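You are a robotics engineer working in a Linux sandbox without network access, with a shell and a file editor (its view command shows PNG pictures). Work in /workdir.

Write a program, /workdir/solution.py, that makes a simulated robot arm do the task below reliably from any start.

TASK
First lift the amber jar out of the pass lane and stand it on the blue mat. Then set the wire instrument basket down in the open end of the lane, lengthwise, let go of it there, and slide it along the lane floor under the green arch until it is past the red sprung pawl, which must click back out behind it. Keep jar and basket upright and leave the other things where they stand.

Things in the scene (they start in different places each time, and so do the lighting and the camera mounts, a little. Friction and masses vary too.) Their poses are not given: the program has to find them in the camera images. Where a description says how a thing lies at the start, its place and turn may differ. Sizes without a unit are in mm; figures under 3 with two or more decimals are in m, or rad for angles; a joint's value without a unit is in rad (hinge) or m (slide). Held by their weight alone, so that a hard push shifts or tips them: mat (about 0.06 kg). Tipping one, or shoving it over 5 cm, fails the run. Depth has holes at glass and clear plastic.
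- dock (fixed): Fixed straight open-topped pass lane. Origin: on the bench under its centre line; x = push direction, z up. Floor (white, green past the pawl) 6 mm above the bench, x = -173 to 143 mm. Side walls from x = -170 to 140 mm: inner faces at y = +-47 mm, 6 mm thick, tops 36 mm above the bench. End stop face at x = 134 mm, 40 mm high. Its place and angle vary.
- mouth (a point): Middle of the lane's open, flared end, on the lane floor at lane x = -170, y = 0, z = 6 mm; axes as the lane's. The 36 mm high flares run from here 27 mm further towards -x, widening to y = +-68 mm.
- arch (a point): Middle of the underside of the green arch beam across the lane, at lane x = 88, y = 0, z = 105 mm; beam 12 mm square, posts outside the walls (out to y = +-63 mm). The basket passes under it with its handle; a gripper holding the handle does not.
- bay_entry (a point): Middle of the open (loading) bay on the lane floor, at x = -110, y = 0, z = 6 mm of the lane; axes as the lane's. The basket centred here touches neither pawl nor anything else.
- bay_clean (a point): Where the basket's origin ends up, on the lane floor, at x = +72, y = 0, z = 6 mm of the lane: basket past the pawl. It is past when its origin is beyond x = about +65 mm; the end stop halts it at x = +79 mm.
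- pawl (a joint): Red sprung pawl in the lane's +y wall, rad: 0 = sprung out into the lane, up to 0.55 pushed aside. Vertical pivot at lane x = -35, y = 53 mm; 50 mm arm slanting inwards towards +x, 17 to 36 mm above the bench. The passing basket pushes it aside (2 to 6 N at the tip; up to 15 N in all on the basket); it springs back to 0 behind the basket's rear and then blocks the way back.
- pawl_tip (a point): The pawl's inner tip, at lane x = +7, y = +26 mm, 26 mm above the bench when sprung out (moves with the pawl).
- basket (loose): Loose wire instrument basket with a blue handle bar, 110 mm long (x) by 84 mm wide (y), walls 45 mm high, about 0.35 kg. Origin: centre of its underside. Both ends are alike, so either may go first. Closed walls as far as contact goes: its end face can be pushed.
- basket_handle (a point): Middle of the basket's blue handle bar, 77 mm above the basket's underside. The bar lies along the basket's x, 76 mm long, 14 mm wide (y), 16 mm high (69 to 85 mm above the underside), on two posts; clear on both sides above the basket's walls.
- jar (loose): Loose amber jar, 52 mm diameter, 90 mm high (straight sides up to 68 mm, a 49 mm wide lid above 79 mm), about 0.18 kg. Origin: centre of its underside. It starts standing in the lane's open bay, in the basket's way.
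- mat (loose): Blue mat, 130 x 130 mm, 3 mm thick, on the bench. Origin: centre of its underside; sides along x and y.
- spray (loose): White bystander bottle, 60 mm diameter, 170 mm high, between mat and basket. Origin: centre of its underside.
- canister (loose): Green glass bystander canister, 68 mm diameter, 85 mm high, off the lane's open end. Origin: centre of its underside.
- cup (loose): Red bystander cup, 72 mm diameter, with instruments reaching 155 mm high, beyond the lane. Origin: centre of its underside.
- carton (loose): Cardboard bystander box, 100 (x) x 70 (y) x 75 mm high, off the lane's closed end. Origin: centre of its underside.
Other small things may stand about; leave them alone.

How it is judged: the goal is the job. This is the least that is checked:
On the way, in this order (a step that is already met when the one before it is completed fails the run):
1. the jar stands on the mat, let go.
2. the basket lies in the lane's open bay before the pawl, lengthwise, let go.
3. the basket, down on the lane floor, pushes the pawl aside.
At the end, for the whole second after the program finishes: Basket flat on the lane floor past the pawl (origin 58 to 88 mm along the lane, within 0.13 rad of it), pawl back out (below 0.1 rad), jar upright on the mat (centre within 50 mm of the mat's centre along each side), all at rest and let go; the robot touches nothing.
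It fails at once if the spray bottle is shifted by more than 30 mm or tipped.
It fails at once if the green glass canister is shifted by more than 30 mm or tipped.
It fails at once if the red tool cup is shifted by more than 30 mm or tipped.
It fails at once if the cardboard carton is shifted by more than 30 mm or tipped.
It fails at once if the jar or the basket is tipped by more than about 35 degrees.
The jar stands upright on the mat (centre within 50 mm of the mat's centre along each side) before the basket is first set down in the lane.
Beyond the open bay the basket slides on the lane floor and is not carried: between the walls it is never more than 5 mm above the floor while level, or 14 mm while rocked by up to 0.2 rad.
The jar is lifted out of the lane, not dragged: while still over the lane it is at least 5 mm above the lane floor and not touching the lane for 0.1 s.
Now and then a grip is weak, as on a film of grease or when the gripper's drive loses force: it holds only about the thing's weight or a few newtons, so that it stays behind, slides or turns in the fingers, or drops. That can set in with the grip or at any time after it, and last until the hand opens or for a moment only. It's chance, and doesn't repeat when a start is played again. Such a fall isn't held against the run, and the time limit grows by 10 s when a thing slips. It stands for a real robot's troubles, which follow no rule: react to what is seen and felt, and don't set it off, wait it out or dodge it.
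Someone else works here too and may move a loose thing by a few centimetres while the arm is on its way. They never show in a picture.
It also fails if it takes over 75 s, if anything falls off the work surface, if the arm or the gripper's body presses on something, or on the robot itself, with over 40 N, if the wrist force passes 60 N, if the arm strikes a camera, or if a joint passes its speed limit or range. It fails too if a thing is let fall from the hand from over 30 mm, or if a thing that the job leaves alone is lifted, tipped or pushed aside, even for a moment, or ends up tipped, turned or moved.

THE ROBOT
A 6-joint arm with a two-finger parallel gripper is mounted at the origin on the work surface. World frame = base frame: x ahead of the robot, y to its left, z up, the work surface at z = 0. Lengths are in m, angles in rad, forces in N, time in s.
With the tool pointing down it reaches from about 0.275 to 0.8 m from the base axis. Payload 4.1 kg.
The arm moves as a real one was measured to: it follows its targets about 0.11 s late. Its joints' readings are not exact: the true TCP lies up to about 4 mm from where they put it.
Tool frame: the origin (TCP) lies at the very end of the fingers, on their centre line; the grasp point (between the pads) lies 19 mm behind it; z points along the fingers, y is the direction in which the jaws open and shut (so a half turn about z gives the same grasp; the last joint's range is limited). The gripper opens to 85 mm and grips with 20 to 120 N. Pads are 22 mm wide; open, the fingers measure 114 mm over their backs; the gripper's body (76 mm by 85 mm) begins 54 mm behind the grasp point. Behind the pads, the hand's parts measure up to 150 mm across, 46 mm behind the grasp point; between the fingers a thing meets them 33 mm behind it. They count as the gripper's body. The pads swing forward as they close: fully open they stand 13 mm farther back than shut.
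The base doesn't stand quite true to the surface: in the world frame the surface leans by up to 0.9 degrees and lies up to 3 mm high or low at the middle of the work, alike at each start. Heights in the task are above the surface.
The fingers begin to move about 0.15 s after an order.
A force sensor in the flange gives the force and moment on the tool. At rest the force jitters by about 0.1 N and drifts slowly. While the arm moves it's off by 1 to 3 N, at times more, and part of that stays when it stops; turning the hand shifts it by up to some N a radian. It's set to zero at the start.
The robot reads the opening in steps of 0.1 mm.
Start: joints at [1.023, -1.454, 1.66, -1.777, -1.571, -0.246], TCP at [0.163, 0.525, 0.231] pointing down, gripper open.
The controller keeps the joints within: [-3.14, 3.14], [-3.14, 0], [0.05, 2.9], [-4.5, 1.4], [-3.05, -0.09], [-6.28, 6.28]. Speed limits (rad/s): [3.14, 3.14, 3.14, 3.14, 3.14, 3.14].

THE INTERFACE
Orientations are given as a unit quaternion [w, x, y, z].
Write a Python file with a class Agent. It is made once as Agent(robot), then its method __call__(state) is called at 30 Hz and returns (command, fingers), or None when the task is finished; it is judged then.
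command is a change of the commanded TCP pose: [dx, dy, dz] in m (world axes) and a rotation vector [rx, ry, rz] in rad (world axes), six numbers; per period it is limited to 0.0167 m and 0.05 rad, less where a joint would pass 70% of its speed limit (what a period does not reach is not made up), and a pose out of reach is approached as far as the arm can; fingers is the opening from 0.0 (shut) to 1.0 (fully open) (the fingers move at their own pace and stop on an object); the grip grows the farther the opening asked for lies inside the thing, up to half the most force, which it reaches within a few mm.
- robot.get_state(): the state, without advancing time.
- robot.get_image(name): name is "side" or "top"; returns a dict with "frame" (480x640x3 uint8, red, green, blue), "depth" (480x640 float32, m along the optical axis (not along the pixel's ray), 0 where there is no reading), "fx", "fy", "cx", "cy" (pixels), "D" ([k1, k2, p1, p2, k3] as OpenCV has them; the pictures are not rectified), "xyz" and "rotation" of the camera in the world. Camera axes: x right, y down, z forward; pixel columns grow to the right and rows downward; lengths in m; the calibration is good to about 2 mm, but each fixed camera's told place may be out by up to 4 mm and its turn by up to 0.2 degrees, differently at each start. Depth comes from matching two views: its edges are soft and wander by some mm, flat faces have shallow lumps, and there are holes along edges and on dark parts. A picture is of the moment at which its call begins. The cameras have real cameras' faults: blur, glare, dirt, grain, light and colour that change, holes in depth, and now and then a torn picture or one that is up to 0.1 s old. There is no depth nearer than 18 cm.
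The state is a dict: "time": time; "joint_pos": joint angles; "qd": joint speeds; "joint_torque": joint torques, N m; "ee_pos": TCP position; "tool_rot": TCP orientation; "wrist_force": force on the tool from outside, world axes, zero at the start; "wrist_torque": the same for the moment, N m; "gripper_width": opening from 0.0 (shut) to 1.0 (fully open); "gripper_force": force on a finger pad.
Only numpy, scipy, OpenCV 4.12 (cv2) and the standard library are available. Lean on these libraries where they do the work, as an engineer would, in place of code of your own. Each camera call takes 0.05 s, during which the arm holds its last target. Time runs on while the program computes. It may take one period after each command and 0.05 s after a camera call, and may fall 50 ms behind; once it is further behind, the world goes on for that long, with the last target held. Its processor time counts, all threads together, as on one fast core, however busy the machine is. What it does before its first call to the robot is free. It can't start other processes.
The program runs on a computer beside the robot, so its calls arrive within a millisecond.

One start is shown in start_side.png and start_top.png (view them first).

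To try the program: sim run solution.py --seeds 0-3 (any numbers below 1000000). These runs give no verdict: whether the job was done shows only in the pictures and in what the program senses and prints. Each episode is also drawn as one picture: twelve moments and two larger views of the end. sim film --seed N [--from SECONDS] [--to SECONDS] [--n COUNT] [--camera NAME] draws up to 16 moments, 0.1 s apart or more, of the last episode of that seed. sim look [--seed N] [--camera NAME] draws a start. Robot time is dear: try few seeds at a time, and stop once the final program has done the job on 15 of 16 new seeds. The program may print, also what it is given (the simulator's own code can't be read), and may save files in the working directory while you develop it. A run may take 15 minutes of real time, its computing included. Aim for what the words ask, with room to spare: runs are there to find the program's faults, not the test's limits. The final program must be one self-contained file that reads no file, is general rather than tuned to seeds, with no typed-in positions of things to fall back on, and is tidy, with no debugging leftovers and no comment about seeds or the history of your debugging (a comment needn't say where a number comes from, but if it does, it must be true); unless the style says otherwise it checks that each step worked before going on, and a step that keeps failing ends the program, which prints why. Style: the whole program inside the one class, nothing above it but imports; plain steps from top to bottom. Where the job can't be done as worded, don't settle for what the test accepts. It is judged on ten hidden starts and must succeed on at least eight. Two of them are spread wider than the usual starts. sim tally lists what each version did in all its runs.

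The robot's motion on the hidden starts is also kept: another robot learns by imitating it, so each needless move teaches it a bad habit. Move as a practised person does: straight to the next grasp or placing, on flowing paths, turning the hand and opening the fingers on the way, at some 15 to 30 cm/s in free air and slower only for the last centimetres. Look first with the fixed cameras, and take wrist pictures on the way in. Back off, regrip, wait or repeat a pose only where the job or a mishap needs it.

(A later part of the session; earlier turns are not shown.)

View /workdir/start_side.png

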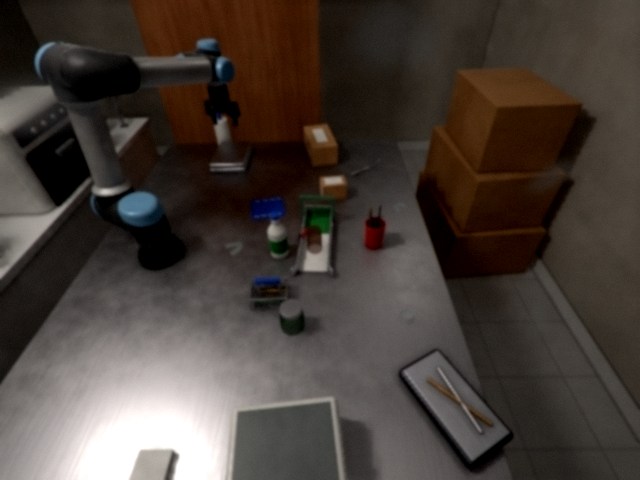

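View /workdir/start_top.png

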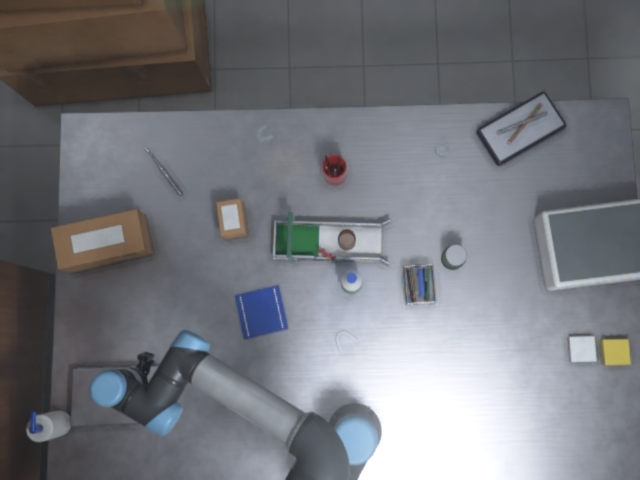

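```bash
cd /workdir; python3 - <<'E'
see=open('dev/see.txt').read()
a=see.index("    def find_blue"); b=see.index("    def find_lane")
see=see[:a]+'''    def find_blue(self, pic, near, reach, height, size, slack):
        """Pose of the blue patch that best fits a block of this size centred at this height, or None."""
        xy = self.grid(near, reach, 0.002)
        red, green, blue = self.colours(pic, xy, height)
        blueness = cv2.GaussianBlur(blue - np.maximum(red, green), (0, 0), 1)
        labels, _ = ndimage.label(blueness > max(4, 0.2 * blueness.max()))
        best, least = None, 1
        for label, box in enumerate(ndimage.find_objects(labels), 1):
            patch = labels[box] == label
            if patch.sum() * 0.002 ** 2 < 0.5 * size[0] * size[1]:
                continue
            patch &= blueness[box] > 0.5 * np.percentile(blueness[box][patch], 90)
            patch = cv2.morphologyEx(np.pad(patch, 4).astype(np.uint8), cv2.MORPH_CLOSE, np.ones((7, 7)))
            pieces, _ = ndimage.label(patch[4:-4, 4:-4])
            points = xy[box][pieces == np.bincount(pieces[pieces > 0]).argmax()]
            if len(points) < 20:
                continue
            # A slanting view draws the block's height and the blur out along the line of sight.
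            slant = (points.mean(0) - pic["xyz"][:2]) / (pic["xyz"][2] - height)
            smear = np.outer(slant, slant) * (size[2] ** 2 / 12 + 0.003 ** 2)
            spread, axes = np.linalg.eigh(np.cov(points.T) - smear)
            seen_size = np.sqrt(12 * np.maximum(spread[::-1], 0))
            misfit = np.abs(seen_size - size[:2]).max() / (slack + 0.003 * np.linalg.norm(slant))
            hidden = np.mean(self.surfaces(pic, points[None, :30000], height)[1] > height + 0.06) > 0.15
            if misfit < least and not hidden:
                best, least = np.r_[points.mean(0), np.arctan2(axes[1, 1], axes[0, 1])], misfit
        return best

    def find_mat(self, pic, near, reach):
        return self.find_blue(pic, near, reach + 0.09, self.MAT, (0.13, 0.13, 0.003), 0.014)

    def find_basket(self, pic, near, reach, base):
        return self.find_blue(pic, near, reach + 0.05, base + 0.078, (0.076, 0.015, 0.016), 0.008)

    def find_spray(self, pic, near, reach):
        return self.find_blue(pic, near, reach + 0.02, 0.163, (0.025, 0.024, 0.016), 0.006)

    def find_cup(self, pic):
        xy = self.grid(self.WORK_CENTRE, self.WORK_REACH, 0.004)
        red, green, blue = self.colours(pic, xy, 0.06)
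        redness = cv2.blur(np.maximum(red - green - 2 * np.abs(green - blue), 0), (19, 19))
        return xy.reshape(-1, 2)[redness.argmax()]

'''+see[b:]
see=see.replace("        self.dbg = fit.x, fit.fun\n","").replace("np.mgrid[-24:25:4, -10:15:2, -24:25:2]","np.mgrid[-24:25:6, -8:17:2, -40:41:2]").replace("fit.fun < -0.25","fit.fun < -0.5")
a=see.index("    def find_bystanders")
see=see[:a]+'''    def find_bystanders(self, pic):
        """Upright cylinders (x, y, radius, top) around the cup and whatever else stands about."""
        xy = self.grid(self.WORK_CENTRE, self.WORK_REACH, 0.004)
        hit, height = self.surfaces(pic, xy, 0.08)
        tall = height > 0.045
        tall &= (np.abs(self.local(self.lane, xy) + (0.02, 0)) > (0.17, 0.066)).any(-1)
        tall &= (np.abs(self.local(self.basket, xy)) > (0.06, 0.047)).any(-1)
        labels, count = ndimage.label(ndimage.binary_opening(ndimage.binary_closing(tall), iterations=2))
        found = [(*self.find_cup(pic), 0.044, 0.16)]
        for label in range(1, count + 1):
            patch = (labels == label) & np.isfinite(height)
            if patch.sum() < 20 or np.median(height[patch]) > 0.19:  # a speck, or the arm
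                continue
            middle, radius = cv2.minEnclosingCircle(hit[patch].astype(np.float32))
            if self.spray is None or np.linalg.norm(self.spray[:2] - middle) > 0.03:
                top = np.percentile(height[patch], 90) + 0.01
                found.append((*middle, radius + 0.002, 0.175 if top > 0.125 else top))
        return found
'''
head='''import cv2
import numpy as np
from scipy import ndimage, optimize
from scipy.spatial import ConvexHull
from scipy.spatial.transform import Rotation


class Agent:
    """Stands the jar on the mat, sets the basket in the lane and pushes it past the pawl.

    The steps are generators that yield one command per period. A thing's pose is (x, y, heading).
    The hand always points down; its pose is (x, y, height above the bench, heading), and its jaws
    open at right angles to its heading.
    """

    class Trouble(Exception):
        """A step did not work."""

    PERIOD = 1 / 30
    WORK_CENTRE, WORK_REACH = np.array([0.54, 0.0]), np.array([0.38, 0.58])  # the area searched
    MAT, FLOOR, WALL = 0.003, 0.006, 0.036  # heights of mat, lane floor and lane walls
    BAY, END_STOP = -0.107, 0.079  # the basket's first and last place along the lane
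    JAR_GRIP, BASKET_GRIP = 0.047, 0.058  # fingertips above the underside of what they hold
    PUSH_HEIGHT, PUSH_BEHIND = 0.031, 0.066  # fingertips above the bench, and behind the basket's middle
    OPEN = 0.085
    SPEED, ACCELERATION = 0.28, 0.9
    METRIC = np.array([1, 1, 1, 0.21])  # a turn of the hand counted as path length

    def __init__(self, robot):
        self.robot = robot
        self.state = None
        self.plane = np.zeros(3)
        self.camera_shift = {"top": np.zeros(2), "side": np.zeros(2)}
        self.hand_shift = np.zeros(2)
        self.lane = self.jar = self.mat = self.basket = self.spray = None
        self.bystanders = []
        self.target = None
        self.velocity = np.zeros(4)
        self.opening = self.OPEN
        self.released_at = None
        self.steps = self.job()

    def __call__(self, state):
        self.state = state
        return next(self.steps, None)

    # ------------------------------------------------------------------ the job

    def job(self):
        for step in (self.survey, self.jar_to_mat, self.basket_to_bay, self.push_past_pawl):
            for attempt in range(4):
                try:
                    yield from step(again=attempt > 0)
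                    break
                except self.Trouble as trouble:
                    print(f"{self.state['time']:.1f} s, {step.__name__}: {trouble}")
            else:
                print(f"Stopping: {step.__name__} keeps failing.")
                return
        print("Done: the jar is on the mat, the basket is past the pawl and the pawl is back out.")

    def survey(self, again):
        """Find everything with the fixed cameras."""
        if again:
            yield from self.hold(0.2)
        top, side = self.picture("top", 3), self.picture("side", 2)
        self.plane = 0.3 * self.find_bench(top) + 0.7 * self.find_bench(side)
        self.plane[2] = np.clip(0.6 * self.plane[2], -0.003, 0.003)
        self.target = self.hand()

        everywhere = (top, self.WORK_CENTRE, self.WORK_REACH - 0.06)
        self.lane, self.jar = self.require(self.find_lane(top), "the lane with the jar in it")
        self.mat = self.require(self.find_mat(*everywhere), "the mat")
        self.basket = self.require(self.find_basket(*everywhere, 0), "the basket")
        self.spray = self.find_spray(*everywhere)
        self.bystanders = self.find_bystanders(top)

        # Poses are kept as the top camera has them; the truth lies between the two cameras.
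        from_side = self.find_jar(side, self.jar, 0.02, self.FLOOR)
        if from_side is not None:
            self.camera_shift["side"] += self.jar - from_side
            self.correct_hand((self.jar - from_side) * (0.65, 0.45))

    def jar_to_mat(self, again):
        """Lift the jar out of the lane and stand it on the mat."""
        if again:
            yield from self.find_again("jar")
        yield from self.pick("jar", self.jar_grasp, self.OPEN, (0.045, 0.056))

        grip = self.width()
        load = (0.0, 0.0, 0.03, -self.JAR_GRIP)
        place = lambda: self.free_pose(self.mat, self.MAT + self.JAR_GRIP, self.obstacles("jar"))
        yield from self.carry("jar", load, place, watch="mat")
        firm = abs(self.width() - grip) < 0.001 and abs(self.hand()[2] - self.MAT - self.JAR_GRIP) < 0.008
        self.jar = self.hand()[:2]
        self.released_at = self.hand() if firm else None
        yield from self.release(0.078)

    def basket_to_bay(self, again):
        """Take the basket by its handle and set it down lengthwise in the open bay."""
        if again:
            yield from self.find_again("basket")
        yield from self.pick("basket", self.basket_grasp, 0.06, (0.010, 0.019))
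        self.check_jar()

        load = (0.055, 0.042, 0.002, -self.BASKET_GRIP)
        place = lambda: self.lane_pose(self.BAY, 0, self.FLOOR + self.BASKET_GRIP)
        yield from self.carry("basket", load, place)
        self.basket = self.hand()[[0, 1, 3]]
        yield from self.release(0.036)

    def push_past_pawl(self, again):
        """Go behind the basket, shutting the fingers, and push it along the floor to the end stop."""
        rear = self.local(self.lane, self.basket)[0] - self.PUSH_BEHIND
        last = self.END_STOP - self.PUSH_BEHIND
        over = self.FLOOR + self.BASKET_GRIP + 0.008
        aside = -0.003
        path = self.rounded([self.target, self.lane_pose(rear - 0.014, 0, over),
                             self.lane_pose(rear - 0.016, aside, self.PUSH_HEIGHT),
                             self.lane_pose(last + 0.012, aside, self.PUSH_HEIGHT)], 0.007)
        along = self.local(self.lane, path)[:, 0]
        speed = np.where(path[:, 2] > 0.06, 0.2, np.where(along < rear + 0.008, 0.05, 0.11))
        speed[along > last - 0.008] = 0.015
        calm = self.state["wrist_force"]
        for command in self.follow(path, speed):
            yield command
            reached = self.local(self.lane, self.hand())[0]
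            if reached < rear + 0.035:
                self.opening = 0
            force = self.state["wrist_force"] - calm
            if np.linalg.norm(force) > (30 if reached < last - 0.006 else 12):
                break
        yield from self.halt()
        yield from self.follow(self.rounded([self.target, self.lane_pose(reached - 0.02, aside, self.PUSH_HEIGHT + 0.01),
                                             self.lane_pose(reached - 0.12, aside, 0.15)], 0.015), self.SPEED)
        yield from self.hold(0.15)
        self.picture("top")
        self.picture("side")

    # ------------------------------------------------------------------ parts of steps

    def pick(self, thing, grasp, opening, widths):
        """Go to a thing while keeping an eye on it, and grip it."""
        while True:
            goal = grasp()
            path = self.route(goal, self.hand_shape(max(opening, self.opening)), self.obstacles(), thing)
            left = self.length_left(path)
            looked, calm, looks = self.state["time"], None, 0
            for command in self.follow(path, np.interp(left, (0.02, 0.09), (0.08, self.SPEED))):
                yield command
                away = np.linalg.norm(self.hand()[:3] - goal[:3])
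                if away < 0.2 and np.linalg.norm(self.hand()[:2] - path[0, :2]) > 0.06:
                    self.opening = opening
                if away > 0.09 or calm is None:
                    calm = self.state["wrist_force"]
                elif np.linalg.norm(self.state["wrist_force"] - calm) > 10:
                    yield from self.halt()
                    raise self.Trouble(f"the hand met something on its way down to the {thing}")
                if 0.03 < away < 0.3 and self.state["time"] > looked + 0.25:
                    looked, looks = self.state["time"], looks + 1
                    if self.has_moved(thing):
                        break
            else:
                break
        self.opening = 0
        yield from self.hold(0.25)
        yield from self.fingers_still()
        if not widths[0] < self.width() < widths[1]:
            raise self.Trouble(f"the fingers shut to {1000 * self.width():.0f} mm and missed the {thing}")

    def carry(self, thing, load, place, watch=None):
        """Take the held thing to its place and lower it until it touches down."""
        grip = self.width()
        while True:
            goal = place()
            shape = np.vstack([self.hand_shape(grip), load])
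            path = self.route(goal - (0, 0, 0.012, 0), shape, self.obstacles(thing), lowest=0.055 - load[3])
            speed = np.interp(self.length_left(path) - 0.012, (0.004, 0.01, 0.035, 0.08), (0.015, 0.045, 0.045, self.SPEED))
            looked, forces = self.state["time"], []
            for command in self.follow(path, speed):
                yield command
                forces.append(self.state["wrist_force"][2])
                away = np.linalg.norm(self.hand()[:3] - goal[:3])
                if self.width() < grip - 0.006:
                    yield from self.halt()
                    raise self.Trouble(f"the {thing} slipped out of the fingers")
                if away < 0.05 and forces[-1] > np.median(forces[-12:]) + 4:
                    yield from self.halt()
                    return
                if watch and 0.05 < away < 0.3 and self.state["time"] > looked + 0.3:
                    looked = self.state["time"]
                    if self.has_moved(watch):
                        break
            else:
                yield from self.hold(0.15)
                return

    def release(self, opening):
        grip, self.opening = self.width(), opening
        for _ in range(30):
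            if self.width() > min(grip + 0.008, opening - 0.002):
                break
            yield self.step_to(self.target)

    def fingers_still(self):
        widths = []
        while len(widths) < 45 and (len(widths) < 3 or np.ptp(widths[-3:]) > 0.0003):
            yield self.step_to(self.target)
            widths.append(self.width())

    def jar_grasp(self):
        return self.free_pose(self.jar, self.ground(self.jar) + self.JAR_GRIP, self.obstacles("jar"))

    def basket_grasp(self):
        return np.r_[self.basket[:2], self.ground(self.basket) + self.BASKET_GRIP, self.nearest_turn(self.basket[2])]

    def locate(self, thing, pic, reach):
        near = getattr(self, thing)
        if thing == "mat":
            return self.find_mat(pic, near, reach)
        return (self.find_jar if thing == "jar" else self.find_basket)(pic, near, reach, self.ground(near))

    def has_moved(self, thing):
        """Glance at a thing on the way; if two pictures agree that it has moved, note its new pose."""
        known = getattr(self, thing)
        for camera in ("top", "side"):
            first = self.locate(thing, self.picture(camera), 0.06)
            if first is not None:
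                break
        if first is None or self.apart(first, known) < (0.004 if camera == "top" else 0.012):
            return False
        second = self.locate(thing, self.picture(camera), 0.06)
        if second is None or self.apart(first, second) > 0.005:
            return False
        print(f"{self.state['time']:.1f} s: the {thing} has moved by {1000 * self.apart(second, known):.0f} mm")
        setattr(self, thing, second)
        return True

    def check_jar(self):
        seen = self.locate("jar", self.picture("top"), 0.06)
        if seen is not None and self.released_at is not None:
            jaws = self.turn(self.released_at[3])[:, 1]
            self.correct_hand(jaws * ((seen - self.released_at[:2]) @ jaws))
            self.released_at = None

    def find_again(self, thing):
        yield from self.hold(0.5)
        self.picture("top")
        self.picture("side")
        raise self.Trouble("no recovery yet")

    def require(self, found, what):
        if found is None:
            raise self.Trouble(f"cannot see {what}")
        return found

    # ------------------------------------------------------------------ geometry

    @staticmethod
    def turn(angle):
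        return np.array([[np.cos(angle), -np.sin(angle)], [np.sin(angle), np.cos(angle)]])

    @staticmethod
    def apart(a, b):
        return np.linalg.norm(a[:2] - b[:2])

    def local(self, pose, places):
        return (places[..., :2] - pose[:2]) @ self.turn(pose[2])

    def world(self, pose, places):
        return np.asarray(places) @ self.turn(pose[2]).T + pose[:2]

    def bench(self, xy):
        return (xy - self.WORK_CENTRE) @ self.plane[:2] + self.plane[2]

    def ground(self, place):
        """Height of what a thing at this place stands on."""
        if (np.abs(self.local(self.lane, place) + (0.015, 0)) < (0.158, 0.053)).all():
            return self.FLOOR
        return self.MAT if np.abs(self.local(self.mat, place)).max() < 0.065 else 0.0

    def nearest_turn(self, heading):
        """Of the headings that give the same grasp, the one nearest the hand's."""
        return heading + np.pi * np.round((self.target[3] - heading) / np.pi)

    def lane_pose(self, along, across, height):
        return np.r_[self.world(self.lane, (along, across)), height, self.nearest_turn(self.lane[2])]

    def width(self):
        return self.state["gripper_width"] * self.OPEN

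    def hand(self):
        """The hand's measured pose."""
        xy = self.state["ee_pos"][:2] + self.hand_shift
        axes = Rotation.from_quat(self.state["tool_rot"], scalar_first=True).as_matrix()
        heading = np.arctan2(axes[1, 0], axes[0, 0])
        if self.target is not None:
            heading = self.nearest_turn(heading)
        return np.r_[xy, self.state["ee_pos"][2] - self.bench(xy), heading]

    def correct_hand(self, shift):
        """Note that the cameras see the hand this far from where it was thought to be."""
        self.hand_shift += shift
        self.target[:2] += shift

    # ------------------------------------------------------------------ planning

    def obstacles(self, without=None):
        """The scene as upright cylinders (x, y, radius, top)."""
        def row(pose, start, end, count, radius, top):
            return [(*xy, radius, top) for xy in self.world(pose, np.linspace(start, end, count))]

        found = self.bystanders + row(self.lane, (0.088, -0.056), (0.088, 0.056), 7, 0.01, 0.117)
        if self.spray is not None:
            found += [(*self.spray[:2], 0.031, 0.15), (*self.spray[:2], 0.017, 0.17)]
        if without != "jar":
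            found += [(*self.jar, 0.026, 0.096)]
        if without != "basket":
            found += row(self.basket, (-0.03, 0), (0.03, 0), 4, 0.011, self.ground(self.basket) + 0.085)
            found += row(self.basket, (-0.022, 0), (0.022, 0), 2, 0.053, self.ground(self.basket) + 0.045)
        return np.array(found)

    @staticmethod
    def hand_shape(opening):
        """Fingers, links, knuckles and body as rounded boxes: half sides, rounding, height over the tips."""
        return np.array([(0.011, opening / 2 + 0.0145, 0.001, 0.0),
                         (0.012, opening * 0.3 + 0.036, 0.008, 0.035),
                         (0.012, opening * 0.135 + 0.056, 0.008, 0.055),
                         (0.0, 0.004, 0.04, 0.072)])

    @staticmethod
    def gaps(poses, shape, obstacles):
        """Level distance between each part of a shape and each obstacle: [pose, part, obstacle]."""
        offset = (obstacles[:, :2] - poses[:, None, :2]) @ (1, 1j) * np.exp(-1j * poses[:, 3:])
        x = np.maximum(np.abs(offset.real)[:, None] - shape[:, :1], 0)
        y = np.maximum(np.abs(offset.imag)[:, None] - shape[:, 1:2], 0)
        return np.hypot(x, y) - shape[:, 2:3] - obstacles[:, 2]

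    def clearance(self, poses, shape, obstacles):
        """Least room, beside or above, that a shape has at each pose."""
        above = poses[:, 2, None, None] + shape[:, 3:] - obstacles[:, 3]
        return np.maximum(self.gaps(poses, shape, obstacles), above).min((1, 2))

    def free_pose(self, place, height, obstacles):
        """The open hand at a place, its jaws as nearly across the lane as leaves it room."""
        turns = np.linspace(-np.pi / 2, np.pi / 2, 37)
        poses = np.r_[place[:2], height, self.nearest_turn(self.lane[2])] + np.outer(turns, (0, 0, 0, 1))
        room = np.minimum(self.clearance(poses, self.hand_shape(self.OPEN), obstacles), 0.022)
        return poses[np.argmax(room - 0.004 * np.abs(turns))]

    def route(self, goal, shape, obstacles, thing=None, lowest=0.0):
        """The shortest smooth way to a goal: up, over or around the obstacles, and down."""
        start = self.target
        share = np.linspace(0, 1, 41)
        straight = start + np.outer(share, goal - start)
        sideways = self.turn(np.pi / 2) @ (goal - start)[:2]
        at_ends = self.gaps(straight[[0, -1]], shape, obstacles).min(0)
        margin = np.where(at_ends > 0.009, np.minimum(at_ends - 0.001, 0.03), 0.02)
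        best, least = None, np.inf
        for bow in (0, 0.08, -0.08, 0.16, -0.16, 0.25, -0.25, 0.35, -0.35, 0.5, -0.5):
            way = straight.copy()
            way[:, :2] += bow * np.outer(np.sin(np.pi * share), sideways)
            near = self.gaps(way, shape, obstacles) < margin
            need = np.maximum(np.where(near, obstacles[:, 3] + 0.025 - shape[:, 3:], 0).max((1, 2)), lowest)
            need[[0, -1]] = np.maximum(need[[0, -1]], (start[2], goal[2]))
            hull = np.sort(ConvexHull(np.c_[np.r_[share, 0, 1], np.r_[need, -1, -1]]).vertices)[:-2]
            way[:, 2] = np.interp(share, share[hull], need[hull])
            way = np.vstack([start, way, goal])
            radius = np.linalg.norm(way[:, :2], axis=1)
            beyond_reach = max(0.3 - radius.min(), radius.max() - 0.77, 0)
            cost = self.length_left(way)[0] + way[:, 2].max() + 20 * beyond_reach
            if cost < least:
                best, least = way, cost
        return self.rounded(best, 0.017)

    def length_left(self, path):
        lengths = np.linalg.norm(np.diff(path, axis=0) * self.METRIC, axis=1)
        return np.r_[np.cumsum(lengths[::-1])[::-1], 0]

    def rounded(self, corners, radius):
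        """A finely sampled path through the corners, rounded off."""
        corners = np.array(corners)
        left = self.length_left(corners)
        at = np.linspace(-left[0], 0, int(left[0] / 0.002) + 3)
        path = np.column_stack([np.interp(at, -left, column) for column in corners.T])
        path = np.pad(path, ((40, 40), (0, 0)), "reflect", reflect_type="odd")
        return ndimage.gaussian_filter1d(path, radius / 0.002, axis=0)[40:-40]

    # ------------------------------------------------------------------ moving

    def follow(self, path, speed):
        """Run along a path within the speed (one value, or one per point) and acceleration limits."""
        moves = np.diff(path, axis=0) * self.METRIC
        lengths = np.linalg.norm(moves, axis=1) + 1e-9
        headings = moves / lengths[:, None]
        bend = np.linalg.norm(np.diff(headings, axis=0), axis=1) / lengths[1:] + 1e-6
        first = max(self.velocity * self.METRIC @ headings[0], 0)
        limit = np.minimum(np.square(speed), np.r_[first ** 2, 1.5 * self.ACCELERATION / bend, 0])
        gain = 2 * self.ACCELERATION * np.r_[0, np.cumsum(lengths)]
        limit = np.minimum(np.minimum.accumulate(limit - gain) + gain,
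                           np.minimum.accumulate((limit + gain)[::-1])[::-1] - gain)
        pace = np.sqrt(np.maximum(limit, 1e-8))
        times = np.r_[0, np.cumsum(2 * lengths / (pace[1:] + pace[:-1]))]

        def at(time):
            return np.array([np.interp(time, times, column) for column in path.T])

        clock, before = 0, self.state["time"] - self.PERIOD
        while clock < times[-1] or not np.allclose(self.target, path[-1]):
            clock += min(self.state["time"] - before, 3 * self.PERIOD)
            before = self.state["time"]
            self.velocity = (at(clock + self.PERIOD) - at(clock)) / self.PERIOD
            yield self.step_to(at(clock))

    def step_to(self, pose):
        """The command that takes the target towards a pose, within one period's limits."""
        change = pose - self.target
        change /= max(1, np.linalg.norm(change[:3]) / 0.0135, abs(change[3]) / 0.047)
        rise = change[2] + change[:2] @ self.plane[:2]
        self.target = self.target + change
        return np.array([change[0], change[1], rise, 0, 0, change[3]]), self.opening / self.OPEN

    def halt(self):
        """Stop where the hand is now, taking back the target's lead."""
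        here = self.hand()
        self.velocity = np.zeros(4)
        while not np.allclose(self.target, here):
            yield self.step_to(here)

    def hold(self, seconds):
        for _ in range(round(seconds / self.PERIOD)):
            yield np.zeros(6), self.opening / self.OPEN

'''
open('solution.py','w').write(head+see)
E
cat > dev/wrap.txt <<'E'

import pickle as _pk, time as _tm
_Base = Agent
class _Rb:
    def __init__(s, r, a): s.r=r; s.a=a
    def get_state(s): return s.r.get_state()
    def get_image(s, n):
        im=s.r.get_image(n); s.a.rec('img',n,im); return im
class Agent(_Base):
    def __init__(s, robot):
        s.f=open('/workdir/data/run.tmp','wb'); super().__init__(_Rb(robot,s))
    def rec(s,k,*v): _pk.dump((k,s.state['time'],*v),s.f,protocol=5); s.f.flush()
    def __call__(s, st):
        t=_tm.process_time(); out=super().__call__(st)
        s.rec('st',st,None if s.target is None else s.target.copy(),s.hand(),s.opening,_tm.process_time()-t,{k:getattr(s,k) for k in('lane','jar','mat','basket','spray','plane','hand_shift','camera_shift','bystanders')})
        return s.tamper(out) if out is not None else out
    def tamper(s,out): return out
    def locate(s,thing,pic,*a,**k):
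        r=super().locate(thing,pic,*a,**k); s.rec('loc',thing,'top' if pic['xyz'][2]>1.5 else 'side',None if r is None else ((r-getattr(s,thing))*1000).round(1),round(s.apart(s.hand(),getattr(s,thing)),3),round(s.hand()[2],3)); return r
    def correct_hand(s,sh): print('shift',(sh*1000).round(1)); super().correct_hand(sh)
E
cat > dev/run.sh <<'E'
#!/bin/bash
# usage: [EXTRA=file] run.sh seeds...
cd /workdir; cat solution.py dev/wrap.txt $EXTRA > dev/logged.py
for s in "$@"; do sim run dev/logged.py --seeds $s | grep -v '^1 run'; mv data/run.tmp data/r$s.log; done
E
chmod +x dev/run.sh
cat > dev/log.py <<'E'
import pickle,sys,numpy as np
np.set_printoptions(suppress=True,linewidth=220)
def read(s):
    f=open(f'/workdir/data/r{s}.log','rb');o=[]
    while True:
        try:o.append(pickle.load(f))
        except Exception: return o
if __name__=='__main__':
    L=read(sys.argv[1]);t0,t1,n=map(float,sys.argv[2:5]);i=0
    for r in L:
        if not t0<=r[1]<=t1: continue
        if r[0]=='loc': print('   LOC %.2f'%r[1],*r[2:])
        if r[0]=='st':
            i+=1
            if i%n or r[3] is None: continue
            st=r[2];print('%.2f'%r[1],'h',(r[4]*1000).round(1),'lead',((r[3]-r[4])*1000).round(1),'w %.1f/%.0f g%.0f'%(st['gripper_width']*85,r[5]*1000,st['gripper_force']),'F',st['wrist_force'].round(1),'T',st['wrist_torque'].round(2),'%dms'%(r[6]*1000))
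E
dev/run.sh 2; python3 dev/log.py 2 0 99 4
```

```text
seed 2: ran (20.08 s, 0.1 s of it while the program computed)
  peaks (forces smoothed over 0.04 s; joint_speed as a share of its limit): {'wrist_N': 19.01, 'joint_speed': 0.33}; upsets: ['mat was moved 19 mm at 1.6 s']
  printed:
    shift [ 3.1 -1.4]
    4.3 s: the mat has moved by 19 mm
    shift [ 2.  -0.4]
    Done: the jar is on the mat, the basket is past the pawl and the pawl is back out.
seed 2 drawn, picture: /workdir/pics/film_22_2.png
0.45 h [ 167.6  522.7  221.3 1269.5] lead [ 10.9 -12.1  -2.6   2.1] w 85.0/85 g0 F [-1.2  1.4 -0.3] T [ 0.19  0.19 -0.01] 0ms
0.58 h [ 178.9  510.2  218.6 1272.4] lead [ 20.6 -23.   -4.9   4. ] w 85.0/85 g0 F [0.1 1.2 0.5] T [0.11 0.09 0.01] 0ms
0.72 h [ 199.2  487.8  213.9 1276.8] lead [ 24.9 -28.   -5.9   5. ] w 85.0/85 g0 F [0.2 0.6 0.8] T [ 0.03  0.02 -0.01] 0ms
0.85 h [ 223.5  460.9  208.3 1281.8] lead [ 25.2 -28.6  -6.1   5.5] w 85.0/85 g0 F [0.  0.1 0.2] T [-0.    0.    0.01] 0ms
0.98 h [ 248.1  433.5  202.5 1287.2] lead [ 25.2 -28.6  -6.1   5.6] w 85.0/85 g0 F [-1.   0.5  1.9] T [ 0.   -0.    0.01] 0ms
1.12 h [ 272.7  406.1  196.7 1292.7] lead [ 25.3 -28.6  -6.1   5.7] w 85.0/85 g0 F [0.6 0.1 0.7] T [-0.   -0.01 -0.  ] 0ms
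1.25 h [ 297.3  378.7  190.9 1298.1] lead [ 25.3 -28.6  -6.1   5.7] w 85.0/85 g0 F [-0.4 -0.4 -0.9] T [-0.01 -0.01 -0.  ] 0ms
1.38 h [ 322.   351.3  185.1 1303.6] lead [ 25.3 -28.7  -6.1   5.7] w 85.0/85 g0 F [-0.1 -0.5 -1.8] T [-0.01 -0.01  0.01] 0ms
1.52 h [ 346.6  323.9  179.3 1309.1] lead [ 25.3 -28.7  -6.1   5.7] w 85.0/85 g0 F [ 1.3  0.9 -1.1] T [-0.01  0.    0.  ] 0ms
1.65 h [ 371.3  296.5  173.5 1314.6] lead [ 25.3 -28.7  -6.1   5.7] w 85.0/85 g0 F [-0.4  0.4 -0.1] T [-0.   -0.01 -0.  ] 0ms
1.78 h [ 395.8  269.1  167.8 1320.1] lead [ 25.3 -28.7  -6.1   5.7] w 85.0/85 g0 F [ 0.   0.7 -1. ] T [-0.   -0.01  0.  ] 0ms
   LOC 1.88 jar top [0. 0.] 0.27 0.163
1.97 h [ 427.6  233.5  160.2 1326.4] lead [ 21.  -23.6  -4.9   5.5] w 85.0/85 g0 F [ 1.3 -0.5 -0.3] T [-0.18 -0.17  0.  ] 0ms
2.10 h [ 449.4  209.7  155.4 1332.9] lead [ 30.3 -34.5  -7.4   6. ] w 85.0/85 g0 F [ 0.   1.2 -0.5] T [ 0.1   0.07 -0.  ] 0ms
   LOC 2.17 jar top [0. 0.] 0.195 0.152
2.28 h [ 483.3  171.4  147.  1338.7] lead [ 26.5 -29.7  -6.2   6.9] w 85.0/85 g0 F [ 0.2  0.7 -0.1] T [0.11 0.13 0.  ] 0ms
2.42 h [ 509.5  142.8  141.3 1346.1] lead [ 28.7 -32.8  -7.1   5.9] w 85.0/85 g0 F [-1.7  1.1  0.3] T [-0.03 -0.05  0.01] 0ms
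   LOC 2.45 jar top [0. 0.] 0.116 0.14
2.60 h [ 540.3  107.9  133.7 1352.2] lead [ 30.7 -34.4  -7.4   7.1] w 85.0/85 g0 F [-1.6  2.1  0.9] T [0.25 0.23 0.01] 0ms
   LOC 2.73 jar top None 0.039 0.127
   LOC 2.73 jar side [ 0.  -1.5] 0.039 0.127
2.73 h [ 568.9   76.6  127.  1358.8] lead [ 20.5 -23.5 -10.9   4.5] w 85.0/85 g0 F [ 2.2  0.2 -2. ] T [-0.16 -0.14  0.  ] 36ms
2.97 h [ 590.4   52.6  111.4 1363.4] lead [  3.8  -5.  -24.5   1.1] w 85.0/85 g0 F [ 0.7 -1.   2.9] T [-0.06 -0.09  0.  ] 0ms
   LOC 3.00 jar top None 0.004 0.105
   LOC 3.00 jar side [ 0.3 -1.8] 0.004 0.105
3.20 h [ 594.4   47.7   84.5 1364.3] lead [ -0.1  -0.1 -16.2   0.2] w 85.0/85 g0 F [-0.1 -0.4  3.2] T [ 0.   -0.05 -0.01] 0ms
3.33 h [ 594.3   47.6   69.2 1364.4] lead [  0.1  -0.  -11.6   0. ] w 85.0/85 g0 F [ 0.6 -0.5  0.2] T [-0.01 -0.   -0.  ] 0ms
3.47 h [ 594.3   47.6   58.4 1364.4] lead [ 0.  -0.  -5.4  0. ] w 85.0/85 g0 F [-0.6 -0.1  0.2] T [ 0.   -0.02  0.01] 0ms
3.60 h [ 594.2   47.6   53.5 1364.4] lead [ 0.1 -0.  -0.5  0. ] w 85.0/0 g0 F [ 0.1 -0.1  0.7] T [-0.01 -0.01 -0.01] 0ms
3.73 h [ 594.3   47.6   53.  1364.5] lead [ 0. -0. -0.  0.] w 75.1/0 g0 F [ 0.1 -0.3  0.7] T [-0.   -0.01 -0.01] 0ms
3.87 h [ 594.3   47.6   53.  1364.5] lead [ 0. -0. -0. -0.] w 56.3/0 g2 F [-1.4 -0.1  5.1] T [ 0.12  0.78 -0.02] 0ms
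4.00 h [ 594.8   47.5   53.6 1364.5] lead [-0.4  0.   0.4 -0. ] w 49.6/0 g63 F [0.8 0.1 6.1] T [-0.   -0.16  0.01] 5ms
4.13 h [ 594.1   47.6   54.4 1364.4] lead [ 0.1  0.  11.1  0. ] w 49.6/0 g62 F [-0.3 -0.2 -3.1] T [0.01 0.01 0.  ] 0ms
4.27 h [ 593.8   47.8   65.9 1364.5] lead [-1.4  2.5 24.4  0. ] w 49.6/0 g62 F [ 1.2  0.1 -4.2] T [-0.02 -0.   -0.  ] 0ms
   LOC 4.33 mat top [   16.9    -8.9 -4680.6] 0.287 0.077
   LOC 4.33 mat top [  16.9   -8.9 -237.4] 0.287 0.077
4.50 h [ 590.7   52.8   94.1 1364.4] lead [-18.3  24.9   8.4   0.1] w 49.6/0 g62 F [ 1.  -1.  -2.2] T [-0.3  -0.27  0.  ] 0ms
4.63 h [ 572.7   77.3  101.2 1363.3] lead [-25.7  32.8   3.4   1.2] w 49.6/0 g62 F [ 0.1 -0.  -0.1] T [ 0.08 -0.01 -0.01] 0ms
   LOC 4.67 mat top [   -0.3    -0.1 -1122.5] 0.224 0.102
4.82 h [ 544.8  112.7  104.6 1364.5] lead [-32.2  33.5   1.7  -0.1] w 49.6/0 g62 F [ 3.7 -1.2 -2.6] T [-0.35 -0.36  0.  ] 0ms
4.95 h [ 514.4  144.   106.  1364.2] lead [-31.9  26.7   0.6   0.2] w 49.6/0 g62 F [-0.4  1.  -3.4] T [ 0.18  0.07 -0.01] 1ms
   LOC 4.98 mat top None 0.137 0.106
   LOC 4.98 mat side None 0.137 0.106
5.18 h [ 478.4  173.5  106.5 1364.3] lead [-38.   23.8  -1.9   0.1] w 49.6/0 g62 F [ 4.  -3.2 -3.4] T [-0.34 -0.56 -0.  ] 0ms
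   LOC 5.32 mat top None 0.058 0.105
   LOC 5.32 mat side None 0.058 0.105
5.32 h [ 441.6  196.5  104.5 1363.9] lead [-34.4  18.6  -2.9   0.6] w 49.6/0 g62 F [ 0.1  1.3 -4.3] T [ 0.14  0.14 -0.01] 39ms
5.55 h [ 405.   216.5   99.1 1364.4] lead [-12.4   5.9 -10.8   0.1] w 49.6/0 g62 F [-1.4  0.6 -1.5] T [0.11 0.16 0.  ] 0ms
5.68 h [ 393.6  221.9   88.9 1365. ] lead [-2.3  1.2 -7.1 -0.5] w 49.6/0 g62 F [ 0.3 -0.3 -2.7] T [ 0.06  0.1  -0.  ] 0ms
5.82 h [ 391.4  223.    82.  1364.7] lead [-0.6  0.4 -6.2 -0.2] w 49.6/0 g62 F [ 0.2 -0.  -2.4] T [ 0.02  0.   -0.02] 0ms
5.95 h [ 390.7  223.3   76.  1364.5] lead [-0.2  0.2 -6.1 -0.1] w 49.6/0 g62 F [-0.3  0.1 -2.4] T [ 0.01 -0.01  0.  ] 0ms
6.08 h [ 390.4  223.5   70.  1364.5] lead [-0.   0.1 -6.1 -0. ] w 49.6/0 g62 F [-0.5 -0.2 -2. ] T [0.01 0.   0.01] 0ms
6.22 h [ 390.3  223.5   64.  1364.5] lead [ 0.1  0.  -5.8 -0. ] w 49.6/0 g62 F [ 0.4 -0.4 -2. ] T [ 0.01 -0.01 -0.  ] 0ms
6.35 h [ 390.3  223.6   58.5 1364.5] lead [ 0.1  0.  -3.7  0. ] w 49.6/0 g62 F [-0.1  0.9 -2. ] T [ 0.02  0.01 -0.  ] 0ms
6.48 h [ 390.2  223.6   54.8 1364.5] lead [ 0.2  0.  -2.3  0. ] w 49.6/0 g62 F [-0.   0.2 -1.9] T [ 0.02 -0.01 -0.  ] 0ms
6.62 h [ 390.2  223.6   52.5 1364.5] lead [ 0.2  0.  -2.  -0. ] w 49.6/0 g62 F [-0.3 -0.4 -2.3] T [ 0.01 -0.01 -0.  ] 0ms
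6.75 h [ 390.2  223.6   50.5 1364.5] lead [ 0.1  0.  -2.   0. ] w 49.6/0 g63 F [-0.   0.2  0.5] T [-0.07  0.15  0.  ] 0ms
6.88 h [ 390.9  223.7   50.4 1364.5] lead [-0.5 -0.1 -0.1 -0. ] w 49.6/78 g63 F [1.  0.1 6. ] T [ 0.03 -0.07  0.  ] 0ms
7.02 h [ 390.5  223.6   50.3 1364.5] lead [-0. -0. -0.  0.] w 55.5/78 g0 F [ 0.1 -0.2  0.8] T [-0.    0.01  0.  ] 0ms
7.15 h [ 390.4  223.6   50.8 1364.4] lead [0.1 0.  7.4 0. ] w 74.2/78 g0 F [0.4 0.3 0.4] T [ 0.   -0.02  0.  ] 0ms
7.28 h [ 390.2  223.5   59.1 1364.4] lead [ 0.2  0.  23.2  0.1] w 78.0/78 g0 F [-0.3 -0.7 -0.4] T [ 0.01 -0.   -0.01] 0ms
7.42 h [ 390.4  223.4   82.3 1364.5] lead [-1.8 -3.5 29.4  1.1] w 78.0/78 g0 F [ 0.5 -0.7 -1.3] T [ 0.03 -0.01 -0.  ] 0ms
7.55 h [ 388.6  219.   109.3 1366.2] lead [ -9.3 -17.8  14.9   4.9] w 78.0/78 g0 F [1.3 1.  1.3] T [ 0.13 -0.08 -0.  ] 0ms
7.68 h [ 379.3  200.4  123.3 1372. ] lead [-15.8 -31.5   6.9   8.6] w 78.0/78 g0 F [ 1.  -0.2  1. ] T [ 0.11 -0.07  0.  ] 0ms
7.82 h [ 364.3  169.6  130.2 1380.8] lead [-16.  -34.2   5.6   9.8] w 78.0/78 g0 F [-0.9  0.2  1. ] T [ 0.01 -0.    0.  ] 0ms
7.95 h [ 349.3  136.1  135.9 1390.5] lead [-14.6 -35.2   3.7  10.5] w 78.0/78 g0 F [-1.2 -0.1 -0.2] T [-0.    0.02 -0.  ] 0ms
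8.08 h [ 335.8  101.7  139.5 1401. ] lead [-12.2 -36.3   0.5  11. ] w 78.0/78 g0 F [-0.4  1.2  1.1] T [0.01 0.02 0.01] 0ms
8.22 h [ 324.7   66.2  140.2 1411.8] lead [ -8.4 -37.4  -0.4  11.6] w 78.0/78 g0 F [-0.9 -0.3  0. ] T [-0.    0.04  0.01] 0ms
8.35 h [ 317.5   29.9  139.8 1423.2] lead [ -3.4 -38.2  -2.3  12.2] w 78.0/78 g0 F [-0.1  1.1  0.4] T [-0.    0.04  0.01] 0ms
8.48 h [ 315.4   -6.9  137.6 1435. ] lead [  2.8 -38.1  -3.7  12.8] w 78.0/78 g0 F [ 1.1 -0.7 -0.2] T [-0.02  0.06  0.  ] 0ms
   LOC 8.58 basket top [ 0.1  2.3 -1.1] 0.287 0.135
8.67 h [ 321.1  -54.1  133.2 1449.8] lead [  9.5 -30.2  -3.2  11.6] w 78.0/78 g0 F [ 0.8 -0.7 -0.5] T [-0.23 -0.02  0.01] 0ms
8.80 h [ 332.   -84.6  130.4 1462.1] lead [ 20.4 -41.   -4.7  14.3] w 78.0/78 g0 F [-0.5  0.9  1.3] T [0.07 0.09 0.  ] 0ms
   LOC 8.87 basket top [ 0.5  0.3 -2.1] 0.217 0.128
8.98 h [ 355.6 -129.8  125.4 1477. ] lead [ 24.3 -32.   -3.6  13. ] w 78.0/78 g0 F [-1.9  0.9  0.3] T [0.11 0.16 0.01] 0ms
9.12 h [ 379.8 -160.6  122.6 1489.8] lead [ 29.1 -32.5  -4.3  12.4] w 78.0/60 g0 F [ 0.5 -0.7  0.9] T [-0.08 -0.03  0.  ] 0ms
   LOC 9.15 basket top [0.1 1.1 4.6] 0.139 0.122
9.30 h [ 411.2 -195.1  118.1 1502.9] lead [ 34.  -32.   -3.7  12.8] w 61.1/60 g0 F [-1.4  1.9 -0.3] T [0.23 0.27 0.01] 0ms
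   LOC 9.43 basket top None 0.06 0.115
   LOC 9.43 basket side [ 1.5  0.6 39.3] 0.06 0.115
9.43 h [ 443.1 -224.8  115.3 1514.9] lead [ 28.2 -25.1  -4.4  10. ] w 60.0/60 g0 F [3.  1.4 1.4] T [-0.12 -0.11  0.01] 34ms
9.67 h [ 474.  -252.2  108.6 1526. ] lead [ 13.4 -11.7 -17.1   4.6] w 60.0/60 g0 F [1. 1. 2.] T [-0.03 -0.07  0.01] 0ms
   LOC 9.70 basket top None 0.013 0.105
   LOC 9.70 basket side [ 1.4 -2.6 23.5] 0.013 0.105
9.90 h [ 487.6 -264.    89.  1530.5] lead [  0.8  -0.7 -16.    0.4] w 60.0/60 g0 F [ 0.4 -0.2  2.7] T [-0.03 -0.05  0.01] 0ms
10.03 h [ 488.3 -264.5   74.  1530.8] lead [  0.2  -0.2 -11.6   0.1] w 60.0/60 g0 F [-0.3  1.1  1. ] T [-0.02 -0.01 -0.  ] 0ms
10.17 h [ 488.4 -264.6   63.1 1530.8] lead [ 0.1 -0.1 -5.1  0. ] w 60.0/0 g0 F [ 0.4 -0.   0.1] T [-0. -0.  0.] 0ms
10.30 h [ 488.4 -264.6   58.5 1530.9] lead [ 0.1 -0.1 -0.5  0. ] w 60.0/0 g0 F [ 0.5 -0.  -0.3] T [-0.01 -0.01  0.01] 0ms
10.43 h [ 488.5 -264.7   58.  1530.9] lead [ 0. -0. -0.  0.] w 44.4/0 g0 F [0.3 0.2 0.5] T [-0.01 -0.01 -0.  ] 0ms
10.57 h [ 488.5 -264.7   58.  1530.9] lead [-0. -0. -0.  0.] w 24.4/0 g0 F [0.4 0.2 0. ] T [-0.01 -0.01 -0.  ] 0ms
10.70 h [ 488.6 -264.8   58.2 1530.9] lead [-0.1  0.1 -0.2  0. ] w 12.9/0 g60 F [1.6 0.4 1.6] T [-0.06 -0.11  0.02] 0ms
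   LOC 10.73 jar top [ 1.8 -1.2] 0.498 0.058
10.88 h [ 490.2 -264.9   59.  1530.9] lead [ 0.3 -0.2 14.2 -0. ] w 12.9/0 g59 F [-0.8 -0.1 -6.1] T [0.06 0.09 0.  ] 0ms
11.02 h [ 490.1 -264.7   73.2 1530.7] lead [ 1.3  2.1 26.3 -1.4] w 12.9/0 g59 F [-0.5  0.3 -5.3] T [-0.02  0.02 -0.01] 0ms
11.15 h [ 491.7 -261.9   97.1 1528.4] lead [ 5.4 14.6 14.6 -8.7] w 12.9/0 g59 F [-0.6 -0.4 -3.4] T [-0.2   0.07 -0.  ] 0ms
11.28 h [ 497.5 -246.6  110.1 1518.1] lead [ 11.4  31.    2.9 -18.4] w 12.9/0 g59 F [-2.  -0.9 -2.5] T [-0.26  0.1  -0.  ] 0ms
11.42 h [ 508.6 -216.5  112.5 1499.5] lead [ 13.2  35.6   0.5 -21.8] w 12.9/0 g59 F [ 1.1 -0.  -3.2] T [-0.03  0.01 -0.01] 0ms
11.55 h [ 521.3 -182.1  112.7 1478.4] lead [ 13.3  36.    0.3 -22.6] w 12.9/0 g59 F [ 0.4 -0.3 -3.2] T [ 0.02 -0.01 -0.  ] 0ms
11.68 h [ 534.2 -147.4  112.7 1456.7] lead [ 13.3  36.    0.3 -22.7] w 12.9/0 g59 F [-0.7 -0.5 -4.9] T [ 0.01 -0.01  0.  ] 0ms
11.82 h [ 547.1 -112.7  112.7 1434.8] lead [ 13.4  36.1   0.3 -22.7] w 12.9/0 g59 F [ 0.3 -1.1 -3. ] T [ 0.03 -0.01 -0.01] 0ms
11.95 h [ 560.   -78.   112.7 1412.9] lead [ 13.3  36.    0.3 -22.7] w 12.9/0 g59 F [ 0.5 -0.3 -1.4] T [ 0.02 -0.    0.  ] 0ms
12.08 h [ 572.6  -44.   112.6 1391.7] lead [ 10.2  27.5  -1.4 -17.5] w 12.9/0 g59 F [ 0.5  1.9 -3.9] T [ 0.17 -0.06 -0.  ] 0ms
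12.22 h [ 581.9  -18.5  110.6 1376.3] lead [ 4.9 13.  -6.8 -9.1] w 12.9/0 g59 F [ 1.9  0.6 -2.9] T [ 0.26 -0.1  -0.01] 0ms
12.35 h [ 586.2   -6.6  103.8 1368.9] lead [ 1.6  3.7 -6.7 -3.2] w 12.9/0 g59 F [ 0.6  0.6 -3.6] T [ 0.15 -0.06  0.  ] 0ms
12.48 h [ 587.4   -3.1   97.1 1366.2] lead [ 0.8  1.2 -5.9 -1.2] w 12.9/0 g59 F [ 0.4 -0.8 -4. ] T [ 0.05 -0.02 -0.01] 0ms
12.62 h [ 587.9   -1.9   91.1 1365.2] lead [ 0.5  0.5 -5.9 -0.5] w 12.9/0 g59 F [ 0.3 -0.6 -3.2] T [ 0.03 -0.02 -0.  ] 0ms
12.75 h [ 588.1   -1.4   85.1 1364.7] lead [ 0.3  0.2 -5.9 -0.2] w 12.9/0 g59 F [ 0.7  0.3 -3.4] T [ 0.02 -0.01  0.  ] 0ms
12.88 h [ 588.2   -1.2   79.1 1364.6] lead [ 0.3  0.  -5.8 -0.1] w 12.9/0 g59 F [ 0.2  0.7 -3.5] T [0.02 0.   0.01] 0ms
13.02 h [ 588.2   -1.1   73.3 1364.5] lead [ 0.3 -0.  -4.  -0. ] w 12.9/0 g59 F [ 0.1 -0.  -3.9] T [ 0.01 -0.02  0.  ] 0ms
13.15 h [ 588.2   -1.    69.2 1364.5] lead [ 0.3 -0.1 -2.3  0. ] w 12.9/0 g59 F [ 0.5 -0.1 -3.5] T [ 0.01 -0.02 -0.01] 0ms
13.28 h [ 588.2   -1.    66.8 1364.5] lead [ 0.3 -0.1 -1.8 -0. ] w 12.9/0 g59 F [ 0.4  0.4 -3.8] T [ 0.02 -0.01  0.02] 1ms
13.42 h [ 588.2   -1.    64.7 1364.5] lead [ 0.3 -0.1 -1.8 -0. ] w 12.9/0 g59 F [-0.3 -0.4 -3.7] T [ 0.02 -0.   -0.01] 0ms
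13.55 h [ 588.6   -1.1   63.4 1364.5] lead [-0.3  0.1  0.1 -0. ] w 12.9/36 g62 F [-3.3  0.6 12.7] T [ 0.21  0.94 -0.01] 0ms
13.68 h [ 588.5   -1.1   63.5 1364.5] lead [-0.2  0.  -0.1 -0. ] w 12.9/36 g60 F [ 0.9 -0.   0.8] T [ 0.02 -0.13  0.01] 0ms
13.82 h [ 588.3   -1.1   63.5 1364.5] lead [-0.4 -2.   0.2 -0. ] w 28.7/36 g0 F [ 0.4 -0.   0.5] T [ 0.01 -0.01  0.  ] 0ms
13.95 h [ 587.7   -4.    63.8 1364.8] lead [ -3.  -14.6   1.5  -0.3] w 36.0/36 g0 F [0.2 1.4 0. ] T [ 0.12 -0.03  0.  ] 0ms
14.08 h [ 584.5  -19.    65.4 1365.1] lead [ -5.2 -25.3   2.8  -0.6] w 36.0/36 g0 F [ 1.   0.9 -0.3] T [ 0.08 -0.02  0.  ] 0ms
14.22 h [ 579.7  -43.5   68.1 1364.7] lead [ -5.4 -25.3   2.5  -0.2] w 36.0/0 g0 F [-0.7  0.3 -0.7] T [ 0.01 -0.01  0.02] 0ms
14.35 h [ 574.9  -66.9   70.1 1364.2] lead [ -2.3 -12.5  -6.4   0.3] w 34.5/0 g0 F [-0.4 -1.2  0.2] T [-0.14  0.03 -0.  ] 0ms
14.48 h [ 573.1  -78.2   64.  1363.8] lead [-0.  -2.2 -8.6  0.6] w 15.3/0 g0 F [-0.5 -0.9  0.6] T [-0.09 -0.    0.  ] 0ms
14.62 h [ 573.1  -80.3   55.9 1364.2] lead [ 0.4 -0.5 -7.1  0.3] w 0.1/0 g0 F [-0.2  0.5  0.6] T [-0.02 -0.   -0.  ] 0ms
14.75 h [ 573.5  -80.8   49.1 1364.4] lead [ 0.4 -0.3 -6.9  0.1] w 0.0/0 g0 F [ 0.5 -0.1  0.8] T [-0.01  0.   -0.  ] 0ms
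14.88 h [ 574.   -81.    42.5 1364.4] lead [ 0.7  0.8 -6.8  0. ] w 0.0/0 g0 F [-0.1  0.1 -0.1] T [-0.01 -0.01  0.  ] 0ms
15.02 h [ 574.6  -79.9   36.1 1364.4] lead [ 1.3  4.6 -4.3  0.1] w 0.0/0 g0 F [-0.6 -0.8  0.3] T [-0.06 -0.01 -0.01] 0ms
15.15 h [ 575.8  -75.3   32.2 1364.3] lead [ 1.5  6.5 -1.1  0.2] w 0.0/0 g0 F [-0.1 -0.   0.5] T [-0.02 -0.02  0.  ] 0ms
15.28 h [ 577.3  -69.1   31.2 1364.4] lead [ 1.5  6.8 -0.2  0.1] w 0.0/0 g1 F [-0.7 -0.6  1.4] T [-0.23  0.04 -0.  ] 0ms
15.42 h [ 578.7  -62.6   31.1 1364.4] lead [ 1.8  8.9 -0.1  0.1] w 0.0/0 g1 F [ 0.2 -1.6  1.2] T [-0.26  0.05  0.01] 0ms
15.55 h [ 580.6  -53.6   31.1 1364.1] lead [ 2.9 14.2 -0.1  0.4] w 0.0/0 g1 F [-0.3 -1.6  0.9] T [-0.31  0.06  0.  ] 0ms
15.68 h [ 583.5  -40.    31.1 1364.3] lead [ 3.  15.  -0.1  0.2] w 0.0/0 g2 F [ 0.2 -4.5  1. ] T [-1.03  0.1  -0.01] 0ms
15.82 h [ 586.5  -26.    31.1 1364.1] lead [ 3.1 15.3 -0.1  0.4] w 0.0/0 g2 F [-0.1 -4.   0.4] T [-1.08 -0.01 -0.03] 0ms
15.95 h [ 589.5  -11.7   31.1 1364.1] lead [ 3.1 15.3 -0.1  0.4] w 0.0/0 g2 F [ 1.3 -4.3  0.1] T [-0.91  0.04 -0.02] 0ms
16.08 h [ 592.4    2.8   31.1 1364.2] lead [ 3.1 15.2 -0.1  0.3] w 0.0/0 g1 F [-0.3 -2.5 -0.2] T [-0.68  0.01 -0.03] 0ms
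16.22 h [ 595.5   17.2   31.  1364.2] lead [ 3.1 15.2 -0.   0.3] w 0.0/0 g1 F [ 0.4 -3.5 -0.7] T [-0.67 -0.16 -0.04] 0ms
16.35 h [ 598.5   31.5   31.1 1364.2] lead [ 3.  15.2 -0.1  0.3] w 0.0/0 g1 F [ 2.6 -3.1 -0.3] T [-0.67 -0.32 -0.03] 0ms
16.48 h [ 601.7   45.8   31.2 1364.1] lead [ 2.9 15.3 -0.2  0.3] w 0.0/0 g1 F [ 1.5 -3.8  0.4] T [-0.66 -0.39 -0.04] 0ms
16.62 h [ 604.7   60.2   31.2 1364.2] lead [ 2.9 15.2 -0.2  0.3] w -0.0/0 g1 F [ 0.8 -2.6 -0.9] T [-0.64 -0.36 -0.01] 0ms
16.75 h [ 607.7   74.6   31.2 1364.2] lead [ 2.9 15.2 -0.2  0.3] w -0.0/0 g1 F [ 0.8 -3.4  0.5] T [-0.63 -0.39 -0.03] 0ms
16.88 h [ 610.7   88.9   31.2 1364.2] lead [ 2.8 14.9 -0.2  0.3] w -0.0/0 g1 F [ 1.2 -3.6  0.6] T [-0.63 -0.42 -0.02] 0ms
17.02 h [ 613.4  102.3   31.1 1364.4] lead [ 1.1  6.6 -0.1  0.1] w -0.0/0 g1 F [ 2.7 -1.8 -0.2] T [-0.47 -0.43 -0.01] 0ms
17.15 h [ 614.5  108.3   31.1 1364.7] lead [ 0.5  2.5 -0.1 -0.2] w 0.0/0 g0 F [-0.8 -0.7  0.5] T [-0.19  0.06  0.  ] 0ms
17.28 h [ 614.9  110.6   31.1 1364.5] lead [ 0.4  2.1 -0.1  0. ] w 0.0/0 g0 F [-0.3 -1.4  0.8] T [-0.23  0.06 -0.01] 0ms
17.42 h [ 615.4  112.6   31.1 1364.4] lead [ 0.4  2.1 -0.1  0.1] w 0.0/0 g0 F [-0.2 -1.1  0.5] T [-0.23  0.06 -0.  ] 0ms
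17.55 h [ 615.8  113.9   31.1 1364. ] lead [ 0.4  2.7 -0.1  0.4] w 0.0/0 g6 F [ -3.7 -10.7   3. ] T [-2.64  0.94  0.02] 0ms
17.68 h [ 615.8  113.7   31.2 1363.2] lead [-0.8 -3.5  2.1  0.7] w 0.0/0 g3 F [-1.7 -6.1 -1.2] T [-1.46  0.41  0.01] 0ms
17.82 h [ 614.6  109.4   33.8 1364.2] lead [ -3.2 -15.6  10.5   0.1] w 0.0/0 g0 F [ 1.2  0.9 -0.7] T [ 0.11 -0.03  0.  ] 0ms
17.95 h [ 611.3   93.7   44.8 1364.7] lead [ -4.9 -24.   23.7  -0.3] w 0.0/0 g0 F [ 0.   0.7 -1. ] T [ 0.07 -0.02  0.  ] 0ms
18.08 h [ 606.6   70.6   67.9 1364.6] lead [ -5.4 -25.5  28.2  -0.2] w 0.0/0 g0 F [ 0.2  0.5 -0. ] T [0.   0.01 0.01] 0ms
18.22 h [ 601.6   45.9   95.1 1364.5] lead [ -5.6 -25.3  28.2  -0. ] w 0.0/0 g0 F [ 1.5 -0.2 -0.2] T [-0.01  0.    0.  ] 0ms
18.35 h [ 596.7   21.9  121.8 1364.4] lead [ -4.3 -18.6  20.7   0.1] w 0.0/0 g0 F [ 1.5 -0.9  0.6] T [-0.07  0.01  0.01] 0ms
18.48 h [ 593.1    4.7  141.1 1364.1] lead [-2.  -7.8  8.5  0.4] w 0.0/0 g0 F [ 0.8  0.3 -0.1] T [-0.1   0.02  0.01] 0ms
18.62 h [ 591.5   -2.3  148.9 1364. ] lead [-0.5 -1.1  1.1  0.4] w 0.0/0 g0 F [-0.5 -0.4  0.1] T [-0.07  0.02  0.02] 0ms
```

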